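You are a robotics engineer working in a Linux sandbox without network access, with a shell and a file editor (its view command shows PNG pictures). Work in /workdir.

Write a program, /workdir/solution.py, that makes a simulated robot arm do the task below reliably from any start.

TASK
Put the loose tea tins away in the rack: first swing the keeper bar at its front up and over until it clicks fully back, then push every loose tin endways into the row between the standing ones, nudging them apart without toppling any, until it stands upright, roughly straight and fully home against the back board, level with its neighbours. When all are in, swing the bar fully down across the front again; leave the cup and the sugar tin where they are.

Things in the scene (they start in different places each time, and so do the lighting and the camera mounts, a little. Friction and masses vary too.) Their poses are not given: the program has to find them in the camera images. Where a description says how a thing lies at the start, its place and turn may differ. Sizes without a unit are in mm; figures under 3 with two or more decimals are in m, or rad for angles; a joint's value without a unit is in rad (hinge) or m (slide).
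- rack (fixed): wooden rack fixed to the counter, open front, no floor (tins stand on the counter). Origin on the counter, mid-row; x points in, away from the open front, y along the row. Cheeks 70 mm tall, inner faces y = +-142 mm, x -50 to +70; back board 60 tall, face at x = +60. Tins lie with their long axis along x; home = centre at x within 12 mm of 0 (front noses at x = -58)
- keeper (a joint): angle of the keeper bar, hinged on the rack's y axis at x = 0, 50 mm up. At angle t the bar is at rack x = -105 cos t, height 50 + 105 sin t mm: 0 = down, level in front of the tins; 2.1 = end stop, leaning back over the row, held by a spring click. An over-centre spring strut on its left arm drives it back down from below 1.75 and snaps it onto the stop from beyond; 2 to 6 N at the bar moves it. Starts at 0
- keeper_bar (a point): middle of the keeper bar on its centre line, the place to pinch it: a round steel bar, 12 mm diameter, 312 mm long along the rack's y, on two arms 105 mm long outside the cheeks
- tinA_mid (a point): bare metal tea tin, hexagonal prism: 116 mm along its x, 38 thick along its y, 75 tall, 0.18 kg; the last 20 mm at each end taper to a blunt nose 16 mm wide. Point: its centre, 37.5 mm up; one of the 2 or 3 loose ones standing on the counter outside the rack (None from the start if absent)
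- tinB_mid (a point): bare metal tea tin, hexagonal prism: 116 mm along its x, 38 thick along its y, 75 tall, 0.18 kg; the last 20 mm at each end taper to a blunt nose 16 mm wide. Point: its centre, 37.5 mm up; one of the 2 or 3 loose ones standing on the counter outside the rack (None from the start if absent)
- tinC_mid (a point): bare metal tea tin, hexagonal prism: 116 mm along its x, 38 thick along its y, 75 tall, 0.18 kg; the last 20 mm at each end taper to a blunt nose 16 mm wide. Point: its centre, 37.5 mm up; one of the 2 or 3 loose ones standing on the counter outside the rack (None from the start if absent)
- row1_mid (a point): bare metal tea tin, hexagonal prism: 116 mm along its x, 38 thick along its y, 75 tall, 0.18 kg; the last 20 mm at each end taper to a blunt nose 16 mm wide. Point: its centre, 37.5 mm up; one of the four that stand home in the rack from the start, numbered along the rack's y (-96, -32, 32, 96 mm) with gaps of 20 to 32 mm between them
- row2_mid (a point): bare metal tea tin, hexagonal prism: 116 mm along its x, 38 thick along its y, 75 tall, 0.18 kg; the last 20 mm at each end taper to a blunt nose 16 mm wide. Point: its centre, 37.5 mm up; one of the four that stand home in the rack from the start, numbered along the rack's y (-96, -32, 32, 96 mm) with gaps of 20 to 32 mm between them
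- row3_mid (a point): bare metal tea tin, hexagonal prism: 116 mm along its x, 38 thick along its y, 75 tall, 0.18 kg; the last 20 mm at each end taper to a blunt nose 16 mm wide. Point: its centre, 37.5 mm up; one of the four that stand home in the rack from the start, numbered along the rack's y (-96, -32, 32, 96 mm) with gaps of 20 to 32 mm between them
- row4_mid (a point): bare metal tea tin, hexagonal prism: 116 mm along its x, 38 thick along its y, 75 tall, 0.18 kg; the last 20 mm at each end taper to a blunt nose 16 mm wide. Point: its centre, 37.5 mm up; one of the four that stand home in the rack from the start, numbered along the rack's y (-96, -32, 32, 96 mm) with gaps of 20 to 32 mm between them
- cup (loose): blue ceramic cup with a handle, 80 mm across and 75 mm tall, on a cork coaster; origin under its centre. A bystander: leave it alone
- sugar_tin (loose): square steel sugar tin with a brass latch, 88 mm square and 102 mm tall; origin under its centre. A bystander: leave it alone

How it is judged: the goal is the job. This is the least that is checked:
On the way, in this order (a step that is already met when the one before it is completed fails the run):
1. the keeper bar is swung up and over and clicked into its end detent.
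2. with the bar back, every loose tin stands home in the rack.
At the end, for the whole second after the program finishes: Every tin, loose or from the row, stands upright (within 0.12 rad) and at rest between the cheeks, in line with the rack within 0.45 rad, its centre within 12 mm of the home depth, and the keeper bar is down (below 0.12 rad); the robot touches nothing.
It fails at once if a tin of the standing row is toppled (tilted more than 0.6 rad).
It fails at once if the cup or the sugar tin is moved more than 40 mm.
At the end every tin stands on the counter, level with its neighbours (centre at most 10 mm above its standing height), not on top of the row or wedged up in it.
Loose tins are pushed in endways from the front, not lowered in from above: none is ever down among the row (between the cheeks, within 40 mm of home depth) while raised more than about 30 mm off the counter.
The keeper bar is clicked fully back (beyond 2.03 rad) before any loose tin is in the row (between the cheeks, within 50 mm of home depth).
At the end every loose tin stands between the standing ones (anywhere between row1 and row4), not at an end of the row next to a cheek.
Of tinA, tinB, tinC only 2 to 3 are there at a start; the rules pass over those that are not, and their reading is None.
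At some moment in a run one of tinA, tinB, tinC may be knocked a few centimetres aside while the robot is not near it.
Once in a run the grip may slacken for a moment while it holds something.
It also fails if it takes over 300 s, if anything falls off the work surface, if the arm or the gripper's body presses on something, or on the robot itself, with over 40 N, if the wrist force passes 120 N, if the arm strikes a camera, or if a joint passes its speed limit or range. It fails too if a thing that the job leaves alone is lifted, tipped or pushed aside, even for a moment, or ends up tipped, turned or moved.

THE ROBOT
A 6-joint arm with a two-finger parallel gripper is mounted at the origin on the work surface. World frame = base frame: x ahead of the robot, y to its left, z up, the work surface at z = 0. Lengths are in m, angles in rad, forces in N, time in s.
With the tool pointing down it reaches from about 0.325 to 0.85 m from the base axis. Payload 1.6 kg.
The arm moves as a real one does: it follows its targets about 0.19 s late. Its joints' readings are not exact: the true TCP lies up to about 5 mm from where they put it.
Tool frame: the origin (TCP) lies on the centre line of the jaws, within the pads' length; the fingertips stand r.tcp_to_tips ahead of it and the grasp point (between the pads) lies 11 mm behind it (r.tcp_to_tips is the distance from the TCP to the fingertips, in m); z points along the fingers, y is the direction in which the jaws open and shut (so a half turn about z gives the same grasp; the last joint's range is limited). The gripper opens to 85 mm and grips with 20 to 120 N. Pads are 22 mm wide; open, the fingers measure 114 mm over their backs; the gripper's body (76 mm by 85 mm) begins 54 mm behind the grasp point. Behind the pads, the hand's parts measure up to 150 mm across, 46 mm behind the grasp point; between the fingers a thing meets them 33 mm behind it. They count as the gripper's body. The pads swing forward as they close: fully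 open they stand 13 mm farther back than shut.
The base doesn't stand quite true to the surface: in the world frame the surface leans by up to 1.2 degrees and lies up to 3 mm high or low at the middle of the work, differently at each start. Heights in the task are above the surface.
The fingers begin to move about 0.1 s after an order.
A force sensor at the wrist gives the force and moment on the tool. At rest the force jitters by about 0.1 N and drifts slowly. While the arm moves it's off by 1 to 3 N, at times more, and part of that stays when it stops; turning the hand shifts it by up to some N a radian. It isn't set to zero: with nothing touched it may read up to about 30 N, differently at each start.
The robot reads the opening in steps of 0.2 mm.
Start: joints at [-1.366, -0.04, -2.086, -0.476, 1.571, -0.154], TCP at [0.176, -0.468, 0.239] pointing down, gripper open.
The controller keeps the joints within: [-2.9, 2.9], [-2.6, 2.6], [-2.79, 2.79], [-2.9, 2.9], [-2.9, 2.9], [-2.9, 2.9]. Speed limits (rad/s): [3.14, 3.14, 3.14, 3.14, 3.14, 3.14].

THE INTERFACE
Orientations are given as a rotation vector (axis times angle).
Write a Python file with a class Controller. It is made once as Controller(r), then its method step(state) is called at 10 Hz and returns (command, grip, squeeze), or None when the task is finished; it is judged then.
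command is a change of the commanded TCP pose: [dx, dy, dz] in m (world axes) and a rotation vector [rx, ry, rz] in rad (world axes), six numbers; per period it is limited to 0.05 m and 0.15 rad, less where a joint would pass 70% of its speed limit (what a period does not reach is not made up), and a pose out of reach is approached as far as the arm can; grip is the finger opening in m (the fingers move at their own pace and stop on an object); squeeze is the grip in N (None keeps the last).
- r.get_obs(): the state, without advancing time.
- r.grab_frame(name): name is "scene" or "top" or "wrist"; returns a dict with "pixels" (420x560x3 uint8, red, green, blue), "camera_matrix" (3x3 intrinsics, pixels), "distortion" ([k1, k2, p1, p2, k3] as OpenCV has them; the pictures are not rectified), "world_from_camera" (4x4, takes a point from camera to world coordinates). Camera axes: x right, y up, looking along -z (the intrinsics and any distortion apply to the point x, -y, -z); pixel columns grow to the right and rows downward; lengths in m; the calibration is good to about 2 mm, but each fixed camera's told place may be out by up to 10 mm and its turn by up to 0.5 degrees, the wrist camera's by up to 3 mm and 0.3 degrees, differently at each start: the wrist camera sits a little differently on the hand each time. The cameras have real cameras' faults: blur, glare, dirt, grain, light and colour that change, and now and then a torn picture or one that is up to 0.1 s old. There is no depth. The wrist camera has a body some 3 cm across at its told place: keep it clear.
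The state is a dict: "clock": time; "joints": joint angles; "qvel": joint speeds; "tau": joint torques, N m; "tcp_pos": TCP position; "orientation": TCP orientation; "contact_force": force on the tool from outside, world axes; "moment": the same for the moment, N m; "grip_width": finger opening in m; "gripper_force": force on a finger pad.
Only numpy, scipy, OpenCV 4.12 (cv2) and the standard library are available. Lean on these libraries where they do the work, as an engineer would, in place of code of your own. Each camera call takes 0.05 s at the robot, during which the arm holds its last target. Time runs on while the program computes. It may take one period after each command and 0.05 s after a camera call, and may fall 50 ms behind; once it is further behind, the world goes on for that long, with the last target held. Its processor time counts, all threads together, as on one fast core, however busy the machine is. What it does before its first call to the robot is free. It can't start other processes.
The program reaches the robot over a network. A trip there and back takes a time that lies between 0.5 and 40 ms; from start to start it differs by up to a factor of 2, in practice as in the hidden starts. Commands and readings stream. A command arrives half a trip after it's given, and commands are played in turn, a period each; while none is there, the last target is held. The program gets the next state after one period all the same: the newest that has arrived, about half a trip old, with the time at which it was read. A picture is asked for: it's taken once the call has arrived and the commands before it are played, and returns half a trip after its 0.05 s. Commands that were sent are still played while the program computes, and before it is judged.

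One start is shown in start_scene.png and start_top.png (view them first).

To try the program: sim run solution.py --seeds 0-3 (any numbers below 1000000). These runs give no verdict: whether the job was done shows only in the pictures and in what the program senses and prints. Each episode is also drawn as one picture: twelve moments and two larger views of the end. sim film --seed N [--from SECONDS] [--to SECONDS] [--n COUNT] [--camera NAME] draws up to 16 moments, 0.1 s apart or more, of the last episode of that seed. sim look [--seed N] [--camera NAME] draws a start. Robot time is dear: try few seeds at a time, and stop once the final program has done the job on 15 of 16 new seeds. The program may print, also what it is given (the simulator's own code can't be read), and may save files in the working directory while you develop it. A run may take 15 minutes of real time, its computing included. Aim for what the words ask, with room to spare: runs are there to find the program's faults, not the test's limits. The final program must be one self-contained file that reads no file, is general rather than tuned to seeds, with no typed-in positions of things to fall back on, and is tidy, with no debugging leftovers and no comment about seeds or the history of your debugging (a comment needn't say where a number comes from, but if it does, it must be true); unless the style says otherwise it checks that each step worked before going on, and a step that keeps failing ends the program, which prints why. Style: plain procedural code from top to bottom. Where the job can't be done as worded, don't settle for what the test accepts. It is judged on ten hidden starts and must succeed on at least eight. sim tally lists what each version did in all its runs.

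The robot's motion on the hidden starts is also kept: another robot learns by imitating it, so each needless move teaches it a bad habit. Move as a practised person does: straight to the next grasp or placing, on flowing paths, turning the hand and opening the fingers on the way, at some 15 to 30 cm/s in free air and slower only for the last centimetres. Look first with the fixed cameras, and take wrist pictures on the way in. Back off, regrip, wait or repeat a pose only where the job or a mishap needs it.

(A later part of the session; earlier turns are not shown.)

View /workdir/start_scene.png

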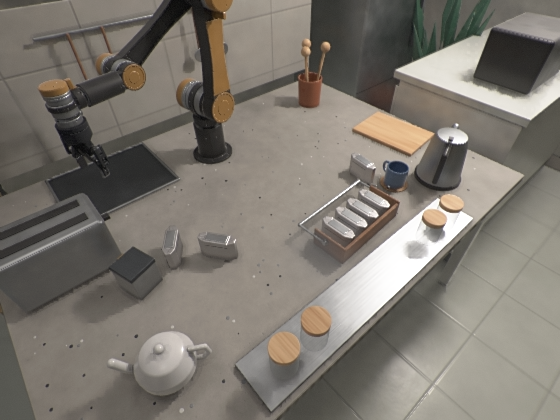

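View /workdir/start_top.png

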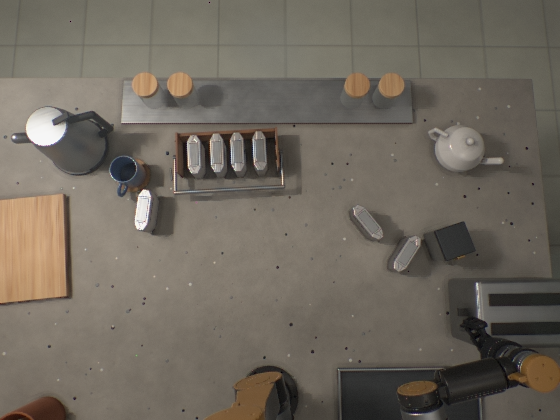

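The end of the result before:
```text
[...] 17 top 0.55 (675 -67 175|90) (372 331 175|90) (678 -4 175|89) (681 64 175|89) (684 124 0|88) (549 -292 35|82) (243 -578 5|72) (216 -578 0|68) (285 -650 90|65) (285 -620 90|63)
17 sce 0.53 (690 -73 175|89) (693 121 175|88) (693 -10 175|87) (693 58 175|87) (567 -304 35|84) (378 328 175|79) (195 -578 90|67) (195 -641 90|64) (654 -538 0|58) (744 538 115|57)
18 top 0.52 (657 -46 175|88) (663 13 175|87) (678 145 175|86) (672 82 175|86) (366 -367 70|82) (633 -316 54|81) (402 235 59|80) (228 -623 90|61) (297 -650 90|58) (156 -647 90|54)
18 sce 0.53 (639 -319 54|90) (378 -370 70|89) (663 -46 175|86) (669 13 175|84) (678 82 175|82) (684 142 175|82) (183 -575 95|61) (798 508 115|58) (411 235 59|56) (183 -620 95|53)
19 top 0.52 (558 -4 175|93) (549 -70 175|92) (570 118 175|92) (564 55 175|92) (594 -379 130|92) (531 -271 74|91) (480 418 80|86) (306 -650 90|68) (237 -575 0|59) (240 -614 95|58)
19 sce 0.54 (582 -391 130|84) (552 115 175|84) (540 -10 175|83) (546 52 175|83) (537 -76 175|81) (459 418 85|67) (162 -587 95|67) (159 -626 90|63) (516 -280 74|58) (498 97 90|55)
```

```bash
cd /workdir/dev; cat > survey.py <<'E'
import sys,pickle
sys.path.insert(0,'/workdir/dev')
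E
cat c.py >> survey.py; sed -n '2,/^if __name/p' det.py | grep -v '^if __name' >> survey.py; cat >> survey.py <<'E'
from scipy.spatial.transform import Rotation as Rot
def R(q): return Rot.from_euler('z',q[3])*Rot.from_euler('x',np.pi+q[4])
class Controller:
    def __init__(s,r): s.r=r;s.g=s.main();s.log=[];s.fr=[]
    def step(s,st):
        s.st=st
        c=next(s.g,None); s.log.append((st,s.q.copy()))
        if c is None: pickle.dump((s.log,s.fr,s.top),open('/workdir/data/sv%d.pkl'%int(s.top['world_from_camera'][0,3]*1e6),'wb'))
        return c
    def go(s,g,n,pics=(),grip=.06):
        q0=s.q.copy();g=np.array(g)
        for i in range(1,n+5):
            u=min(1,i/n);u=u*u*(3-2*u);q=q0+(g-q0)*u
            d=np.r_[q[:3]-s.q[:3],(R(q)*s.R.inv()).as_rotvec()];s.q=q;s.R=R(q)
            yield d,grip,40
            if i in pics or i==n+4: s.fr.append((s.st['clock'],s.r.grab_frame('wrist')))
    def main(s):
        s.top=s.r.grab_frame('top')
        s.R=Rot.from_rotvec(s.st['orientation']);M=s.R.as_matrix()
        s.q=np.r_[s.st['tcp_pos'],np.arctan2(M[1,0],M[0,0]),0]
        o=np.array([t for t in detect(s.top) if t[1]>-.55 and t[3]>.66])
        row=o[np.argsort(abs(o[:,1]))[:4]];c=row[:,:2].mean(0);k=np.polyfit(row[:,1],row[:,0],1)[0];psi=-np.arctan(k)
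        L=o[np.argsort(abs(o[:,1]))[4:]]
        b=c+rot2(psi)@[-.105,0]
        yield from s.go([*b,.2,psi-np.pi/2,0],26,(18,21,24))
        yield from s.go([*b,.12,psi-np.pi/2,0],8,(4,))
        yield from s.go([*(c+rot2(psi)@[-.16,0]),.16,psi,0],16)
        t=L[0];a=(t[2]+np.pi/2)%np.pi-np.pi/2
        yield from s.go([*(t[:2]+rot2(a)@[-.025,0]),.16,a,0],18,(14,16),grip=0.)
        print(s.r.tcp_to_tips,s.st['grip_width'])
E
cd ..; sim run dev/survey.py --seeds 0-1; ls data | grep sv; cd dev; python3 -c "
from c import *
import glob
rows=[]
for p in sorted(glob.glob('../data/sv*')):
    log,fr,top=pickle.load(open(p,'rb'))
    im=[f['pixels'] for t,f in fr]
    rows+=[np.hstack([im[i] for i in (1,3,5)]),np.hstack([im[i] for i in (6,7,9)])]
for st,q in log[::2]: print('%.2f'%st['clock'],(st['tcp_pos']-q[:3])*1e3,st['contact_force'],st['grip_width'])
cv2.imwrite('../m.png',np.vstack(rows)[:,:,::-1])"
```

View /workdir/m.png

```text
seed 0: ran (11.02 s, 0.43 s of it while the program computed)
  peaks (forces smoothed over 0.04 s; joint_speed as a share of its limit): {'wrist_N': 2.15, 'joint_speed': 0.45}
  printed:
    0.008 0.0
seed 1: ran (10.98 s, 0.41 s of it while the program computed)
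  peaks (forces smoothed over 0.04 s; joint_speed as a share of its limit): {'wrist_N': 1.44, 'joint_speed': 0.46}
  printed:
    0.008 0.0
seed 0 drawn, picture: /workdir/pics/film_22_0.png
seed 1 drawn, picture: /workdir/pics/film_22_1.png
2 run
sv357342.pkl
sv360159.pkl
0.00 [-1.5065 -2.446   0.1589] [ 2.3999  4.6139 -7.7284] 0.085428
0.70 [-12.829  -20.9261   1.7999] [ 2.1051  4.2971 -7.6143] 0.07767900000000001
0.90 [-28.2935 -45.5215   4.567 ] [ 1.8018  3.9329 -7.7528] 0.059913
1.10 [-40.1938 -66.3655   6.5725] [ 2.151   4.2301 -7.9268] 0.059913
1.30 [-49.3986 -83.26     8.3598] [ 1.3948  4.1089 -7.8743] 0.059913
1.50 [-55.7788 -94.8698   9.181 ] [ 2.4839  5.0876 -7.7642] 0.059913
1.70 [ -59.4184 -101.8104    9.6053] [ 2.4749  4.4871 -7.8503] 0.059913
1.90 [ -60.4802 -103.305     9.1226] [ 2.8851  4.3784 -7.8579] 0.059913
2.10 [-59.166  -98.9181   8.2545] [ 2.286   4.7155 -7.4037] 0.059913
2.30 [-55.2427 -91.2846   7.8094] [ 2.6782  5.4675 -7.1112] 0.059913
2.58 [-44.2781 -71.0648   6.5225] [ 2.3132  4.294  -7.5774] 0.059913
2.87 [-29.5891 -45.6906   5.0816] [ 2.8654  4.4537 -7.5405] 0.059913
3.07 [-23.6756 -35.6133   4.4763] [ 2.7827  5.1388 -7.5248] 0.059913
3.34 [ -7.4733 -10.3009   2.9512] [ 2.9693  4.2151 -7.9013] 0.059913
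3.54 [-1.6773 -2.8802  2.5987] [ 3.0041  4.5415 -8.0401] 0.059913
3.74 [-0.4453 -1.6955  5.9848] [ 2.659   4.2787 -7.7679] 0.059913
4.03 [ 0.4618 -1.5582 27.544 ] [ 2.4913  4.6052 -7.6709] 0.059913
4.22 [ 0.802  -1.4735 44.5079] [ 2.9645  3.8686 -7.223 ] 0.059913
4.50 [ 0.7065 -1.4713 37.7917] [ 3.0254  4.4973 -7.4792] 0.059913
4.70 [ 0.4096 -1.5142 17.9448] [ 2.6766  4.1069 -7.7647] 0.059913
4.90 [ 0.0149 -1.5406  5.1917] [ 3.0102  4.4356 -7.9677] 0.059913
5.10 [ 0.6527 -1.6069  2.6773] [ 2.7481  4.4134 -7.8605] 0.059913
5.38 [ 4.6971 -2.1228 -1.1653] [ 2.9991  4.516  -7.4763] 0.059913
5.58 [10.0048 -2.6837 -5.7115] [ 2.7057  4.4726 -7.4746] 0.059913
5.78 [13.7371 -3.0868 -8.3988] [ 2.9546  3.8144 -7.3766] 0.059913
5.98 [15.5643 -3.3116 -9.591 ] [ 2.8209  4.8805 -7.286 ] 0.059913
6.18 [15.3627 -3.4164 -9.3587] [ 1.8011  4.5255 -7.0501] 0.059913
6.38 [13.1723 -3.3279 -7.6353] [ 1.6654  4.3725 -7.7541] 0.059913
6.58 [ 8.9537 -2.8479 -4.4834] [ 1.1129  4.0592 -7.729 ] 0.059913
6.78 [ 3.3726 -2.2074 -0.3744] [ 1.0659  4.1842 -7.741 ] 0.059913
6.98 [ 0.6212 -1.8372  1.6021] [ 1.3002  4.3396 -7.5414] 0.059913
7.18 [1.2707 1.6363 2.2483] [ 1.1228  4.4513 -7.6159] 0.059913
7.47 [ 9.957  25.3358  2.5174] [ 1.4902  4.6892 -7.8189] 0.051786000000000006
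7.67 [21.1531 54.2616  2.3959] [ 1.144   5.0393 -8.3946] 0.021735
7.87 [30.2083 75.9319  2.5062] [ 1.6739  4.8497 -7.2688] 0.0
8.07 [36.1794 88.6617  3.0206] [ 1.012   5.4401 -7.7035] 0.0
8.27 [37.9854 92.1347  3.0227] [ 1.8459  4.5964 -7.85  ] 0.0
8.47 [35.9183 86.3274  2.9644] [ 0.6061  4.1128 -7.6767] 0.0
8.67 [29.2833 71.1891  2.8188] [ 1.8326  3.3154 -7.8797] 0.0
8.95 [14.6878 40.7785  1.7509] [ 0.4467  4.0012 -7.9897] 0.0
9.23 [ 3.4625 11.0908  2.1603] [ 1.4709  4.5516 -7.9148] 0.0
9.43 [0.189  0.7154 2.3914] [ 1.5804  4.2879 -7.5279] 0.0
9.63 [-0.2346 -1.1469  2.4403] [ 1.7195  4.5105 -7.7816] 0.0
```

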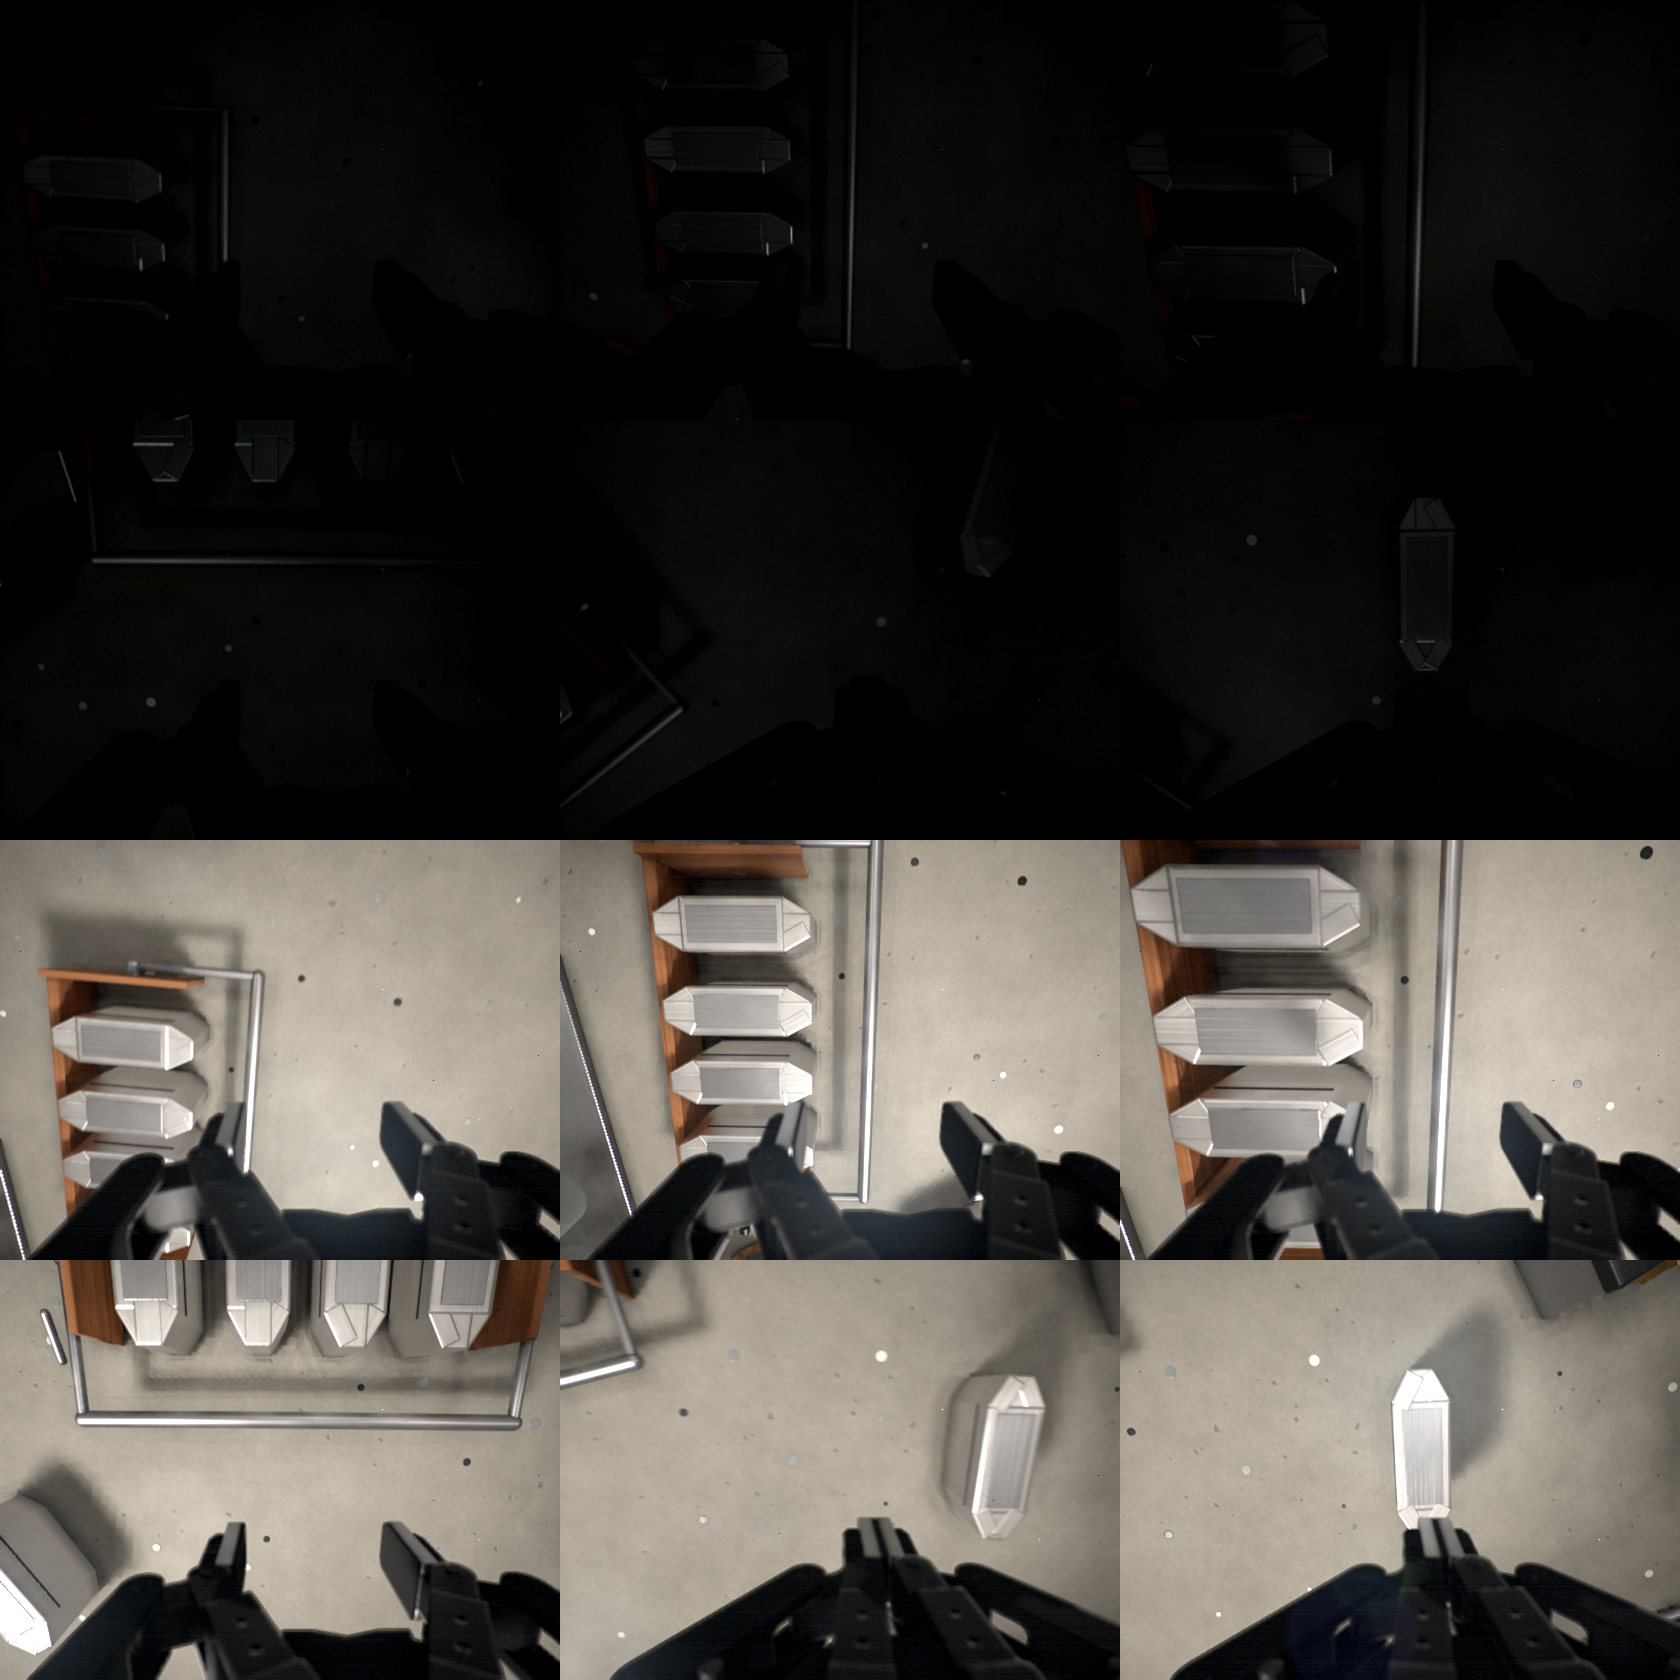

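```bash
cd /workdir/dev; python3 -c "
from c import *
import glob
for p in sorted(glob.glob('../data/sv*')):
    log,fr,top=pickle.load(open(p,'rb'))
    print(log[0][0]['tcp_pos'],log[1][0]['tcp_pos'],log[2][0]['tcp_pos'])
    for i in (29,30,41,42,61,62,83,84): st,q=log[i];print('%.2f'%st['clock'],(st['tcp_pos']-q[:3])*1e3)
    print([round(f['pixels'].mean()) for t,f in fr])
log,fr,top=pickle.load(open(sorted(glob.glob('../data/sv*'))[0],'rb'))
ims=[cv2.resize(load(s)['wrist']['pixels'],(336,252),interpolation=cv2.INTER_AREA) for s in range(20)]
for s in range(20): print(load(s)['st']['tcp_pos'],load(s)['wrist']['pixels'].mean())
g=np.hstack([(255*(fr[i][1]['pixels']/90.).clip(0,1)**.5).astype('u1') for i in (3,5,9)])
cv2.imwrite('../m.png',np.vstack([np.hstack(ims[i:i+5]) for i in range(0,20,5)]+[g])[:,:,::-1])"
```

View /workdir/m.png

```text
[ 0.1744 -0.4671  0.2376] [ 0.1744 -0.4671  0.2376] [ 0.1747 -0.4669  0.2385]
3.62 [ 0.6705 -1.4484  1.6579]
3.72 [ 0.951  -1.2001  5.0987]
4.97 [ 1.5311 -1.0553  2.7932]
5.08 [ 2.0696 -0.992   1.7961]
7.06 [ 1.374  -0.6476  1.3163]
7.16 [0.639  2.8033 1.4926]
9.50 [ 0.8808 -0.2196  1.6457]
9.60 [ 1.1004 -0.6775  1.6787]
[2, 3, 4, 4, 4, 4, 3, 3, 3, 4]
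[ 0.1758 -0.4666  0.2367] [ 0.1758 -0.4666  0.2367] [ 0.1758 -0.4667  0.2372]
3.64 [-0.7962 -1.9883  2.5542]
3.74 [-0.4453 -1.6955  5.9848]
5.00 [ 0.0564 -1.5498  3.6646]
5.10 [ 0.6527 -1.6069  2.6773]
7.08 [ 0.1773 -1.732   2.0076]
7.18 [1.2707 1.6363 2.2483]
9.53 [-0.1722 -0.6906  2.4176]
9.63 [-0.2346 -1.1469  2.4403]
[121, 129, 124, 127, 123, 126, 122, 122, 127, 125]
[ 0.1758 -0.4666  0.2367] 122.54842120181407
[ 0.1744 -0.4671  0.2376] 2.7888407029478457
[ 0.1761 -0.4665  0.2376] 91.54607851473924
[ 0.1762 -0.4665  0.2367] 38.326238662131516
[ 0.1746 -0.4679  0.2379] 95.06049886621315
[ 0.1761 -0.4666  0.2376] 4.962467403628118
[ 0.1744 -0.4671  0.2367] 102.80454790249433
[ 0.1763 -0.4674  0.2388] 50.077623299319725
[ 0.1744 -0.4671  0.2376] 85.34057114512471
[ 0.1744 -0.4671  0.2376] 85.85279053287982
[ 0.1744 -0.4671  0.2376] 99.86379676870749
[ 0.1759 -0.4675  0.2388] 98.2365164399093
[ 0.1761 -0.4665  0.2367] 8.605841836734694
[ 0.1746 -0.4679  0.2388] 84.80261479591837
[ 0.1759 -0.4666  0.2376] 84.66748157596372
[ 0.1763 -0.4674  0.2388] 96.93838718820862
[ 0.1749 -0.4679  0.2388] 100.95148100907029
[ 0.1761 -0.4665  0.2376] 19.050372732426304
[ 0.1762 -0.4665  0.2376] 11.812891156462586
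[ 0.1762 -0.4665  0.2376] 13.638486394557823
```

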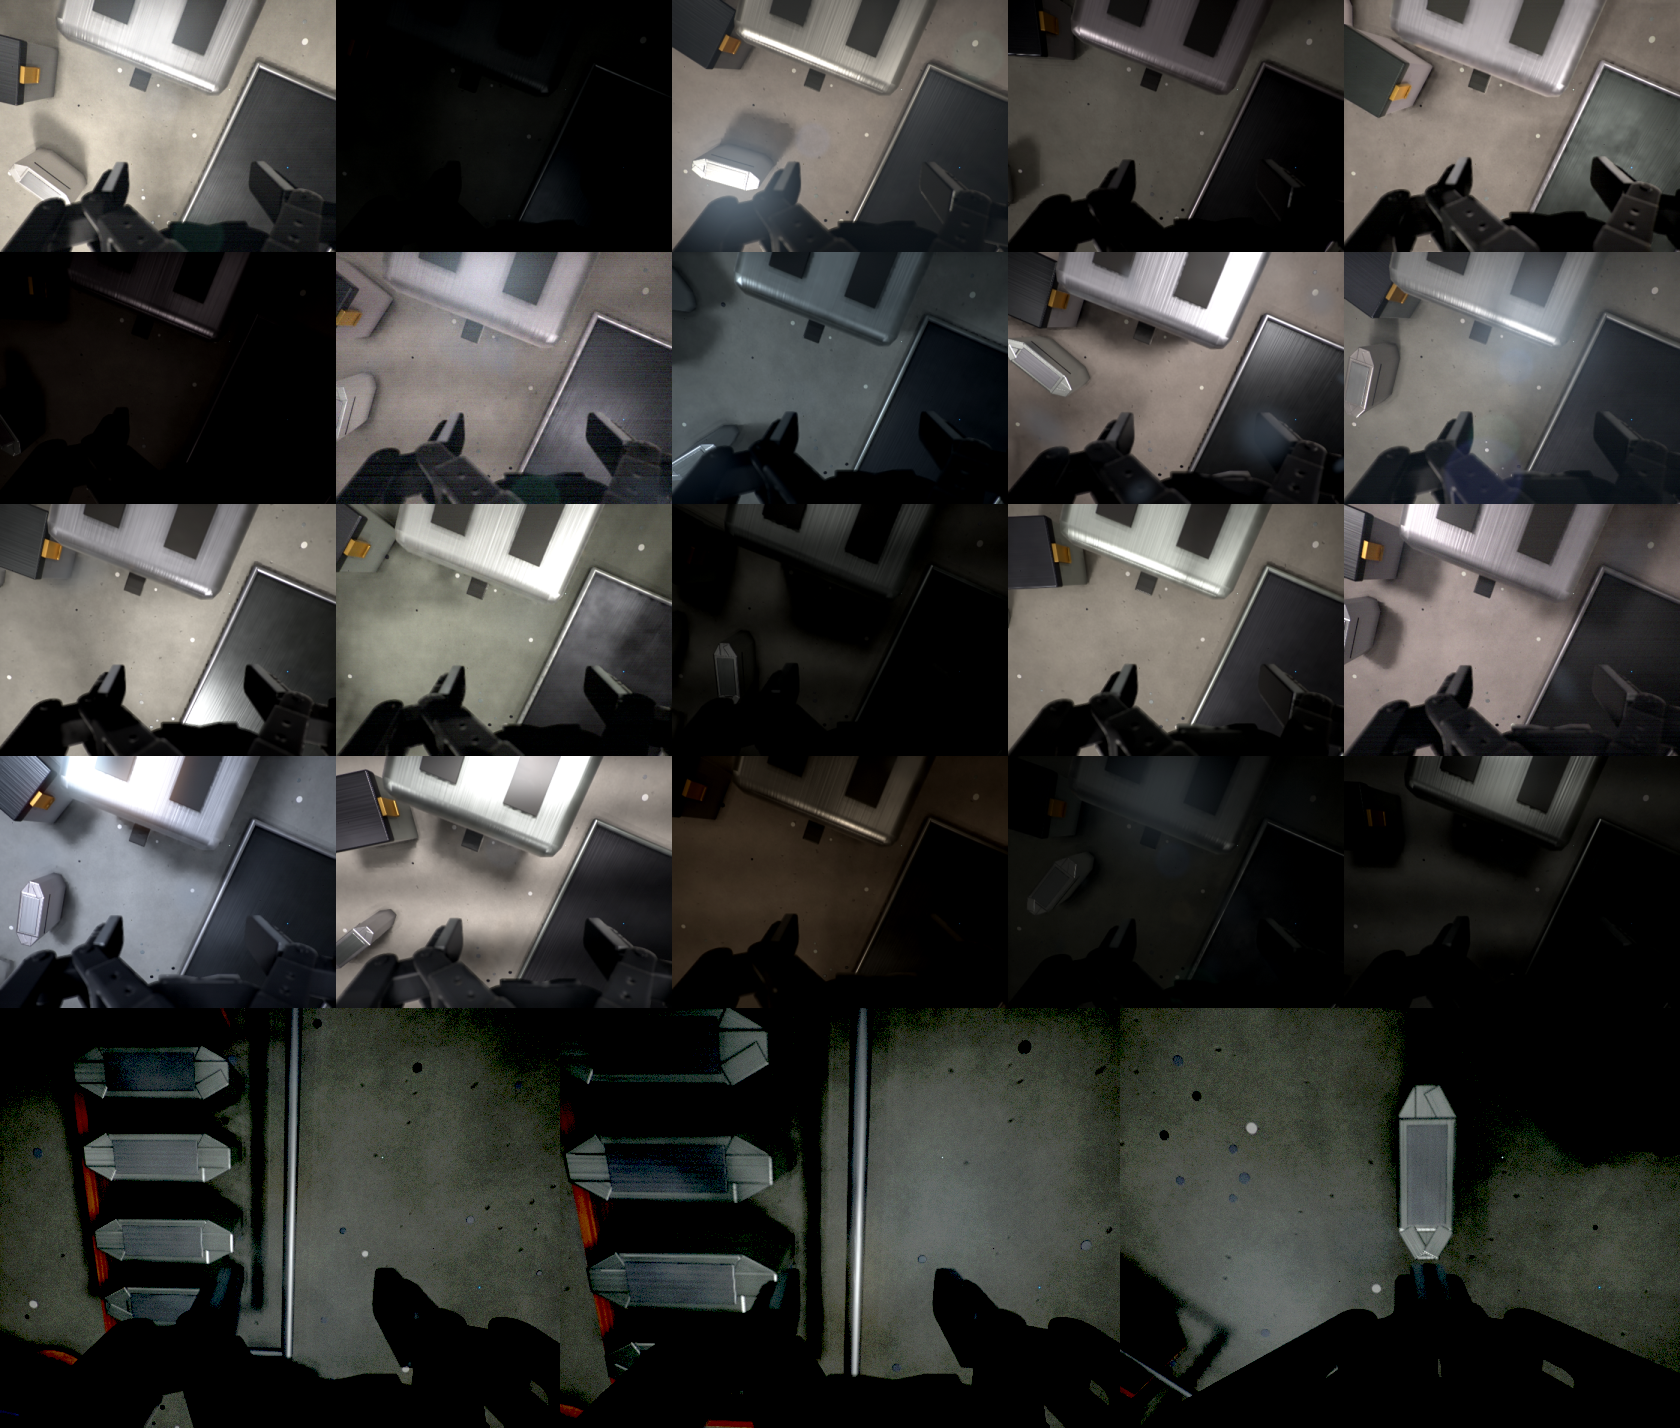

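```bash
cd /workdir/dev; cat > p1.py <<'E'
"""Put the loose tea tins away in the rack.

The job is the generator do_job() at the bottom; it yields one command per period.
A hand pose is (x, y, z, heading, lean): heading is the direction of the wrist
camera's side of the hand, lean tips the fingers along the jaws' direction.
A thing's pose is (x, y, z, yaw), where z is the height of the counter under it.
"""
from types import SimpleNamespace

import cv2
import numpy as np
from scipy import ndimage, optimize
from scipy.spatial.transform import Rotation

cv2.setNumThreads(1)

# Sizes of the things, m.
TIN_HALF, TIN_WIDTH, TIN_HEIGHT, NOSE_WIDTH = 0.058, 0.038, 0.075, 0.016
TIN = np.array([[58, 8], [38, 19], [-38, 19], [-58, 8], [-58, -8], [-38, -19], [38, -19], [58, -8]]) * 1e-3
SUGAR, SUGAR_HEIGHT = np.array([[1, 1], [-1, 1], [-1, -1], [1, -1]]) * 0.044, 0.102
CUP_RADIUS, CUP_HEIGHT = 0.040, 0.080
ROW_Y = np.array([-0.096, -0.032, 0.032, 0.096])
CHEEK_Y, BOARD_X = 0.142, 0.060
BAR_ARM, HINGE_Z, BAR_HALF, BAR_STOP = 0.105, 0.050, 0.156, 2.1
REACH = (0.325, 0.85)


class Failure(Exception):
    """A step that could not be done; the text says why."""


# ---------------------------------------------------------------- geometry

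def turn(points, angle):
    c, s = np.cos(angle), np.sin(angle)
    return np.asarray(points, float) @ np.array([[c, s], [-s, c]])


def wrap(angle, period=2 * np.pi):
    return (angle + period / 2) % period - period / 2


def to_world(pose, points):
    """Points (..., 3) in a thing's frame, to the world."""
    points = np.asarray(points, float)
    return np.concatenate([turn(points[..., :2], pose[3]), points[..., 2:]], -1) + pose[:3]


def to_local(pose, points):
    offset = np.asarray(points, float)[..., :3] - pose[:3]
    return np.concatenate([turn(offset[..., :2], -pose[3]), offset[..., 2:]], -1)


def at_height(points, z):
    return np.concatenate([points, np.full(points.shape[:-1] + (1,), z)], -1)


def outline(polygon, step):
    """Points along a counter-clockwise polygon, and the inward normals there."""
    points, normals = [], []
    for a, b in zip(polygon, np.roll(polygon, -1, 0)):
        length = np.linalg.norm(b - a)
        count = max(1, round(length / step))
        points.append(a + (np.arange(count)[:, None] + 0.5) / count * (b - a))
        normals.append(np.tile(turn((b - a) / length, np.pi / 2), (count, 1)))
    return np.vstack(points), np.vstack(normals)


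def circle(radius):
    angles = np.arange(24) * np.pi / 12
    return radius * np.c_[np.cos(angles), np.sin(angles)]


def box(x0, x1, y0, y1):
    return np.array([[x1, y1], [x0, y1], [x0, y0], [x1, y0]])


# ------------------------------------------------------------------ vision

def project(frame, points):
    """Pixels (column, row) of world points (..., 3)."""
    pose, matrix = frame["world_from_camera"], frame["camera_matrix"]
    k1, k2, p1, p2, k3 = frame["distortion"]
    local = (points - pose[:3, 3]) @ pose[:3, :3]
    depth = np.maximum(-local[..., 2], 0.01)
    x, y = local[..., 0] / depth, -local[..., 1] / depth
    r2 = x * x + y * y
    bounded = np.minimum(r2, 1.5)
    gain = 1 + bounded * (k1 + bounded * (k2 + bounded * k3))
    u = x * gain + 2 * p1 * x * y + p2 * (r2 + 2 * x * x)
    v = y * gain + 2 * p2 * x * y + p1 * (r2 + 2 * y * y)
    return np.stack([matrix[0, 0] * u + matrix[0, 2], matrix[1, 1] * v + matrix[1, 2]], -1)


def picture(robot, camera):
    """A frame with its log brightness added, in which edges do not depend on the exposure."""
    frame = dict(robot.grab_frame(camera))
    colour = cv2.GaussianBlur(frame["pixels"].astype(np.float32), (0, 0), 0.7)
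    red, green, blue = cv2.split(colour)
    grey = (np.minimum(np.minimum(red, green), blue) + (red + green + blue) / 3) / 2
    frame["light"] = np.log(grey + 1 + 0.1 * grey.mean())
    return frame


def sample(image, pixels):
    return cv2.remap(image, pixels.astype(np.float32), None, cv2.INTER_LINEAR, borderMode=cv2.BORDER_REPLICATE)


def find_shape(frame, polygon, window, half, angles, cell, image=None, signed=True):
    """Match a level outline in a window (a pose, z at the outline's height) of the given half sizes.

    Returns rows (x, y, z, yaw, score), best first. A signed match wants the inside brighter.
    """
    points, normals = outline(polygon, 1.3 * cell)
    rim = int(np.linalg.norm(polygon, axis=1).max() / cell) + 1
    axes = [np.arange(-n, n + 1) * cell for n in np.round(np.array(half) / cell).astype(int) + rim]
    grid = to_world(window, at_height(np.stack(np.meshgrid(*axes, indexing="ij"), -1), 0.0))
    plan = sample(frame["light"] if image is None else image, project(frame, grid))
    plan = cv2.GaussianBlur(plan, (0, 0), 0.6)
    slope = (cv2.Sobel(plan, -1, 0, 1) + 1j * cv2.Sobel(plan, -1, 1, 0)) / 8
    size = np.abs(slope)
    power = 1 if signed else 2
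    field = (slope / (size + 1e-9)) ** power * (size / (size + 2 * np.median(size) + 0.005))
    parts = np.ascontiguousarray(field.real), np.ascontiguousarray(field.imag)
    rows, columns = plan.shape[0] - 2 * rim, plan.shape[1] - 2 * rim
    weights = 1 + np.abs(normals[:, 0]) * signed
    scores = np.zeros((len(angles), rows, columns), np.float32)
    for score, angle in zip(scores, angles):
        cells = np.round(turn(points, angle) / cell).astype(int) + rim
        wanted = (turn(normals, angle) @ [1, 1j]) ** power * weights / weights.sum()
        for (i, j), w in zip(cells, wanted):
            cv2.scaleAdd(parts[0][i:i + rows, j:j + columns], w.real, score, score)
            cv2.scaleAdd(parts[1][i:i + rows, j:j + columns], w.imag, score, score)
    best = scores.max(0)
    i, j = np.nonzero(best == ndimage.maximum_filter(best, 2 * int(0.022 / cell) + 1))
    found = np.c_[grid[i + rim, j + rim], window[3] + np.asarray(angles)[scores[:, i, j].argmax(0)], best[i, j]]
    return found[np.argsort(-found[:, 4])]


def find_lids(frame, around, half, angles, cell):
    """Tins standing near a pose, as rows (x, y, z, yaw, score)."""
    found = find_shape(frame, TIN, around[:4] + [0, 0, TIN_HEIGHT, 0], half, angles, cell)
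    return found - [0, 0, TIN_HEIGHT, 0, 0]


LID_POINTS, LID_NORMALS = outline(TIN, 0.003)


def fit_edges(frame, place, points, normals, spread, reaches=(6, 3, 2)):
    """Move a model of lid edges onto the picture's edges.

    place(parameters, points) puts model points into the world; the parameters start at zero
    and are expected within about spread. Returns them, and the share of the edges found.
    """
    spread = np.asarray(spread, float)
    scaled = np.zeros(len(spread))
    height, width = frame["light"].shape
    tangents = at_height(turn(normals, -np.pi / 2), 0.0) * 1e-3
    for reach in reaches:
        pixels = project(frame, place(scaled * spread, points))
        along = project(frame, place(scaled * spread, points + tangents)) - pixels
        along /= np.linalg.norm(along, axis=1)[:, None]
        inward = np.c_[along[:, 1], -along[:, 0]]
        steps = np.arange(-reach - 1, reach + 1.01, 0.25)
        line = pixels[:, None] + steps[:, None] * inward[:, None]
        profile = sum(sample(frame["light"], line + k * along[:, None]) for k in (-1.5, 0, 1.5))
        rise, steps = (profile[:, 8:] - profile[:, :-8]) / 6, steps[4:-4]
        peak = (rise * np.exp(-0.5 * (steps / reach) ** 2)).argmax(1)
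        strength = rise[np.arange(len(peak)), peak]
        inside = np.all((pixels > 4) & (pixels < [width - 4, height - 4]), 1)
        weight = inside * np.clip(strength / (np.abs(strength) + 0.02), 0, 1)
        edge = pixels + steps[peak, None] * inward

        def misses(values):
            return ((project(frame, place(values * spread, points)) - edge) * inward).sum(1)

        # The model is nearly linear over one round.
        base = misses(scaled)
        slopes = np.stack([misses(scaled + 0.1 * e) - base for e in np.eye(len(scaled))], 1) / 0.1
        step = np.zeros(len(scaled))
        for _ in range(6):
            trust = weight / (1 + ((base + slopes @ step) / (0.25 * reach)) ** 2)
            step = -np.linalg.solve(slopes.T @ (trust[:, None] * slopes) + np.eye(len(scaled)),
                                    slopes.T @ (trust * base) + scaled)
        scaled = scaled + step
    agree = (weight > 0.3) & (np.abs(misses(scaled)) < 1.2)
    return scaled * spread, agree.sum() / max(inside.sum(), 0.5 * len(points))


def fit_tin(frame, pose, height_spread):
    """Refine the pose of a standing tin; also returns the share of its lid's edges found."""
    change, share = fit_edges(frame, lambda p, points: to_world(pose[:4] + p, points),
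                              at_height(LID_POINTS, TIN_HEIGHT), LID_NORMALS,
                              [0.005, 0.005, height_spread, 0.1],
                              (6, 3, 2) if height_spread else (2, 1.5))
    return pose[:4] + change, share
E
cat > t1.py <<'E'
from p1 import *
from c import load
import pickle,glob,time
class Rb:
    def __init__(s,f): s.f=f
    def grab_frame(s,n): return s.f
def pic(f): return picture(Rb(f),'')
ims=[]
for s in range(20):
    d=load(s);t=time.process_time();f=pic(d['top']);g=pic(d['scene'])
    L=find_lids(f,np.array([.5,0,0,0]),(.28,.58),np.arange(36)*np.pi/36,.004)[:10]
    t1=time.process_time()
    S=find_shape(f,SUGAR,np.array([.5,0,SUGAR_HEIGHT,0]),(.28,.6),np.arange(18)*np.pi/36,.004,signed=False)[:4]
    sc=[find_shape(g,SUGAR,c[:4],(.03,.03),[-.06,0,.06],.004,signed=False)[0,4] for c in S]
    c=cv2.GaussianBlur(f['pixels'].astype('f4'),(0,0),1.5);blue=np.log((c[...,2]+10)/(c[...,0]+10))
    C=find_shape(f,circle(CUP_RADIUS),np.array([.5,0,CUP_HEIGHT,0]),(.3,.6),[0],.004,image=blue)[:3]
    print(s,'%.2f %.2f'%(t1-t,time.process_time()-t1),' '.join('%d/%d/%d'%(l[4]*100,100*fit_tin(f,l,0)[1],100*find_lids(g,l,(.035,.035),[-.06,0,.06],.004)[0,4]) for l in L))
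    print('    sugar',[(int(a[0]*1e3),int(a[1]*1e3),int(a[4]*100),int(b*100)) for a,b in zip(S,sc)],'cup',[(int(a[0]*1e3),int(a[1]*1e3),int(a[4]*100)) for a in C])
for p in sorted(glob.glob('../data/sv*')):
    log,fr,top=pickle.load(open(p,'rb'))
    f=pic(top);L=find_lids(f,np.array([.5,0,0,0]),(.28,.55),np.arange(36)*np.pi/36,.004)[:7]
    L=[fit_tin(f,l,0)[0] for l in L if l[4]>.6]
    for l in L:
        print('top',l)
        for k,(t,w) in enumerate(fr):
            px=project(w,l[:3]+[0,0,.075])
            if not(50<px[0]<510 and 30<px[1]<260): continue
            t0=time.process_time();w=pic(w);c=find_lids(w,l,(.03,.03),np.arange(-2,3)*.06,.002)[0];t1=time.process_time()
            q,sh=fit_tin(w,c,.01);print('   ',k,px.round(),'%.2f'%c[4],q,'%.2f  %.3f %.3f'%(sh,t1-t0,time.process_time()-t1))
E
python3 t1.py
```

```text
0 0.05 0.04 89/100/66 88/100/76 87/100/57 86/100/73 85/100/59 84/100/66 80/100/60 65/88/17 60/77/17 51/89/44
    sugar [(444, -452, 59, 70), (648, 176, 47, 27), (648, 376, 44, 31), (612, 116, 43, 22)] cup [(668, 392, 86), (448, -448, 53), (648, 176, 51)]
1 0.04 0.04 88/100/63 88/100/61 88/100/60 87/100/69 86/100/89 78/100/84 65/93/18 56/82/24 54/89/15 53/79/36
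    sugar [(444, -476, 66, 60), (576, 88, 46, 24), (576, 28, 45, 26), (576, 60, 44, 26)] cup [(708, 384, 89), (560, 216, 62), (568, 156, 56)]
2 0.04 0.04 89/100/58 89/100/57 88/100/64 88/100/31 88/100/54 78/100/23 63/98/41 62/80/15 60/88/39 59/93/39
    sugar [(424, -512, 67, 64), (688, 88, 48, 33), (668, -100, 47, 31), (396, -596, 46, 24)] cup [(656, 372, 81), (692, 88, 47), (432, -516, 45)]
3 0.04 0.04 90/100/57 89/100/56 89/100/51 89/100/60 79/100/37 78/100/34 58/71/57 57/80/32 56/83/30 56/79/48
    sugar [(436, -512, 72, 74), (683, -44, 46, 39), (683, -104, 43, 27), (276, -532, 42, 32)] cup [(672, 388, 68), (692, -240, 60), (440, -512, 48)]
4 0.04 0.04 88/100/62 88/100/54 88/100/65 88/100/54 83/100/82 78/100/50 55/64/30 53/76/31 52/70/23 52/80/30
    sugar [(388, -452, 75, 63), (327, 580, 49, 13), (664, 332, 48, 31), (668, -152, 43, 24)] cup [(675, 356, 89), (384, -472, 52), (672, -164, 52)]
5 0.04 0.04 89/100/61 89/100/57 88/100/64 88/100/62 86/100/63 76/100/87 70/97/16 63/83/62 62/86/18 61/82/24
    sugar [(440, -484, 64, 72), (572, -24, 50, 27), (432, -452, 50, 23), (596, -84, 49, 25)] cup [(696, 352, 91), (444, -496, 61), (604, -96, 56)]
6 0.04 0.04 84/100/61 82/98/55 81/100/53 81/100/61 78/100/86 74/100/87 50/66/35 48/75/34 46/77/34 44/77/84
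    sugar [(456, -480, 75, 54), (648, 160, 47, 23), (720, 352, 41, 21), (644, 96, 41, 27)] cup [(712, 368, 79), (648, -32, 40), (460, -484, 38)]
7 0.04 0.04 91/100/61 90/100/56 90/100/61 90/100/58 85/100/33 83/100/70 80/100/59 57/81/31 56/78/42 55/73/18
    sugar [(548, -380, 70, 72), (652, -24, 45, 27), (656, 40, 44, 31), (652, -56, 43, 27)] cup [(683, 336, 89), (552, -396, 54), (560, -372, 52)]
8 0.04 0.04 89/100/53 89/100/56 89/100/57 89/100/51 86/100/70 84/100/69 75/100/74 54/91/28 53/92/31 50/73/33
    sugar [(416, -508, 58, 55), (564, -40, 48, 18), (556, -8, 47, 27), (560, -72, 47, 16)] cup [(660, 400, 89), (560, 64, 64), (572, -136, 52)]
9 0.04 0.04 86/100/63 86/100/59 85/100/69 85/100/68 83/100/47 79/100/62 75/100/76 61/96/23 55/77/54 54/78/58
    sugar [(548, 8, 45, 26), (560, -116, 43, 27), (568, 132, 43, 28), (420, -524, 42, 61)] cup [(652, 360, 80), (584, -60, 43), (576, 136, 43)]
10 0.04 0.04 90/100/71 89/100/73 89/100/61 88/100/62 87/100/79 76/100/78 57/72/17 54/89/17 53/69/59 50/81/32
    sugar [(416, -500, 57, 61), (664, -136, 55, 27), (656, -192, 54, 23), (672, -40, 48, 24)] cup [(668, 344, 89), (660, -204, 52), (672, -8, 49)]
11 0.04 0.04 86/100/50 85/100/54 85/100/62 83/100/58 76/100/80 71/100/80 44/61/14 44/59/27 42/71/26 42/69/32
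    sugar [(560, -120, 47, 24), (564, -28, 46, 22), (552, -152, 46, 24), (572, 32, 42, 27)] cup [(679, 372, 79), (580, 36, 52), (568, -92, 50)]
12 0.04 0.04 91/100/69 91/98/64 90/100/64 90/100/57 89/100/34 87/100/48 85/100/43 66/92/33 65/84/30 62/82/31
    sugar [(432, -392, 64, 16), (444, -484, 56, 65), (548, -120, 49, 27), (668, 384, 48, 10)] cup [(679, 328, 85), (572, 72, 57), (544, -120, 54)]
13 0.04 0.04 89/100/57 87/100/76 87/100/63 87/100/69 87/100/67 84/100/65 84/100/57 68/91/15 52/75/56 52/83/30
    sugar [(420, -472, 53, 73), (692, -72, 43, 25), (664, -8, 43, 27), (696, -8, 42, 26)] cup [(648, 408, 71), (420, -480, 45), (708, 108, 43)]
14 0.04 0.04 90/100/28 89/100/54 89/100/33 89/100/36 83/100/28 83/100/28 78/100/28 55/66/40 55/76/34 54/81/23
    sugar [(444, -480, 70, 76), (284, -512, 52, 21), (624, -52, 46, 35), (324, 588, 44, 18)] cup [(628, 396, 85), (640, -216, 50), (444, -512, 47)]
15 0.04 0.04 92/100/51 92/100/52 92/100/56 91/100/58 90/100/60 88/100/55 80/100/34 56/89/30 54/84/33 54/88/25
    sugar [(432, -516, 57, 67), (276, -512, 49, 20), (700, -524, 49, 41), (572, -88, 46, 25)] cup [(672, 380, 86), (588, 76, 59), (560, -124, 57)]
16 0.04 0.04 90/100/57 89/100/58 89/100/62 89/100/56 84/100/30 76/100/28 66/100/24 54/69/32 53/85/33 52/88/17
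    sugar [(404, -484, 57, 68), (648, -212, 48, 25), (660, -60, 45, 32), (648, -152, 44, 29)] cup [(679, 368, 82), (660, 340, 73), (648, -216, 41)]
17 0.04 0.04 90/100/63 89/100/63 89/100/56 89/100/81 89/100/57 81/100/85 73/100/21 55/71/58 55/68/32 54/79/34
    sugar [(448, -492, 75, 73), (688, -4, 50, 23), (452, -460, 49, 25), (660, 0, 48, 29)] cup [(704, 356, 92), (692, -76, 50), (456, -504, 49)]
18 0.04 0.04 86/100/62 85/100/56 85/100/59 83/100/52 81/100/89 81/100/89 80/89/61 52/88/28 51/58/30 51/77/34
    sugar [(424, -480, 77, 40), (672, -20, 46, 21), (620, 320, 44, 25), (672, 12, 41, 21)] cup [(644, 352, 88), (688, 140, 54), (424, -500, 53)]
19 0.04 0.04 91/100/57 91/100/54 91/100/57 90/100/62 90/100/61 90/100/59 84/100/53 59/83/50 57/72/23 55/75/20
    sugar [(444, -444, 54, 71), (432, -360, 52, 23), (556, -72, 48, 25), (532, -68, 48, 24)] cup [(672, 352, 86), (568, -76, 57), (552, 124, 50)]
top [0.5711 0.0271 0.     0.1044]
    1 [ 95. 194.] 0.74 [ 0.5778  0.0163 -0.0099  0.0918] 0.72  0.006 0.002
    2 [131. 122.] 0.78 [ 0.5771  0.0158 -0.0098  0.0962] 0.54  0.006 0.002
    3 [153.  82.] 0.67 [ 0.5769  0.0142 -0.0122  0.1013] 0.49  0.006 0.002
    4 [148.  79.] 0.60 [ 0.5768  0.0137 -0.0124  0.0984] 0.45  0.006 0.003
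    5 [100.  64.] 0.57 [ 0.5768  0.0128 -0.007   0.0671] 0.71  0.006 0.003
top [0.5641 0.0876 0.     0.1024]
    2 [138. 200.] 0.70 [ 0.5702  0.0768 -0.008   0.0921] 0.89  0.006 0.003
    3 [161. 165.] 0.75 [ 0.57    0.0763 -0.008   0.0943] 0.92  0.006 0.003
    4 [156. 168.] 0.74 [ 0.57    0.0763 -0.0081  0.095 ] 0.84  0.006 0.003
    5 [115. 183.] 0.54 [ 0.5705  0.0765 -0.0079  0.0944] 0.48  0.006 0.003
top [0.5565 0.1559 0.     0.0969]
    3 [168. 249.] 0.78 [ 0.5624  0.1448 -0.0071  0.0886] 0.95  0.006 0.003
    4 [164. 256.] 0.80 [ 0.5625  0.1449 -0.0069  0.0874] 0.96  0.006 0.003
top [0.5494 0.2169 0.     0.0974]
top [ 0.4897 -0.3213  0.      2.3823]
    7 [431.  78.] 0.54 [ 0.4873 -0.3385 -0.0192  2.3586] 0.92  0.006 0.002
    8 [348. 134.] 0.81 [ 0.4929 -0.3328 -0.0037  2.3653] 0.72  0.006 0.002
    9 [299. 186.] 0.78 [ 0.4941 -0.3319 -0.0041  2.3769] 0.73  0.005 0.002
top [0.3887 0.3672 0.     2.2407]
top [ 0.3489 -0.276   0.      2.7521]
    7 [445. 187.] 0.71 [ 0.3369 -0.2766 -0.0058  2.7295] 0.98  0.006 0.002
    8 [364. 181.] 0.81 [ 0.338  -0.2758 -0.0057  2.7369] 0.91  0.006 0.002
    9 [297. 185.] 0.62 [ 0.3391 -0.2756 -0.0116  2.7446] 0.86  0.006 0.002
top [0.4232 0.343  0.     0.4123]
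top [0.6409 0.1831 0.     3.0199]
top [ 0.5845 -0.3727  0.      1.7139]
top [0.6323 0.1159 0.     3.0013]
    3 [166. 244.] 0.72 [0.6189 0.1156 0.0024 3.0139] 1.00  0.006 0.002
    4 [161. 251.] 0.67 [0.619  0.1157 0.0023 3.0144] 0.98  0.006 0.002
top [ 0.6172 -0.0074  0.      3.0073]
    1 [107. 202.] 0.78 [ 0.6038 -0.006   0.0014  3.0136] 1.00  0.005 0.002
    2 [136. 126.] 0.83 [ 0.6035 -0.0056  0.0021  3.0113] 1.00  0.006 0.002
    3 [153.  84.] 0.81 [ 0.6031 -0.0058  0.0024  3.0126] 0.89  0.006 0.002
    4 [147.  81.] 0.83 [ 0.6028 -0.0058  0.0021  3.0156] 0.88  0.006 0.002
    5 [100.  67.] 0.78 [ 0.6031 -0.0057  0.0022  3.0166] 0.87  0.006 0.002
top [0.6249 0.0571 0.     3.0012]
    2 [142. 209.] 0.73 [0.6115 0.0578 0.0013 3.0108] 1.00  0.006 0.002
    3 [160. 172.] 0.80 [0.6108 0.0575 0.0035 3.0111] 1.00  0.005 0.002
    4 [155. 175.] 0.80 [0.6105 0.0574 0.0036 3.011 ] 1.00  0.006 0.002
    5 [115. 193.] 0.73 [0.6109 0.0574 0.0025 3.0131] 0.73  0.006 0.002
```

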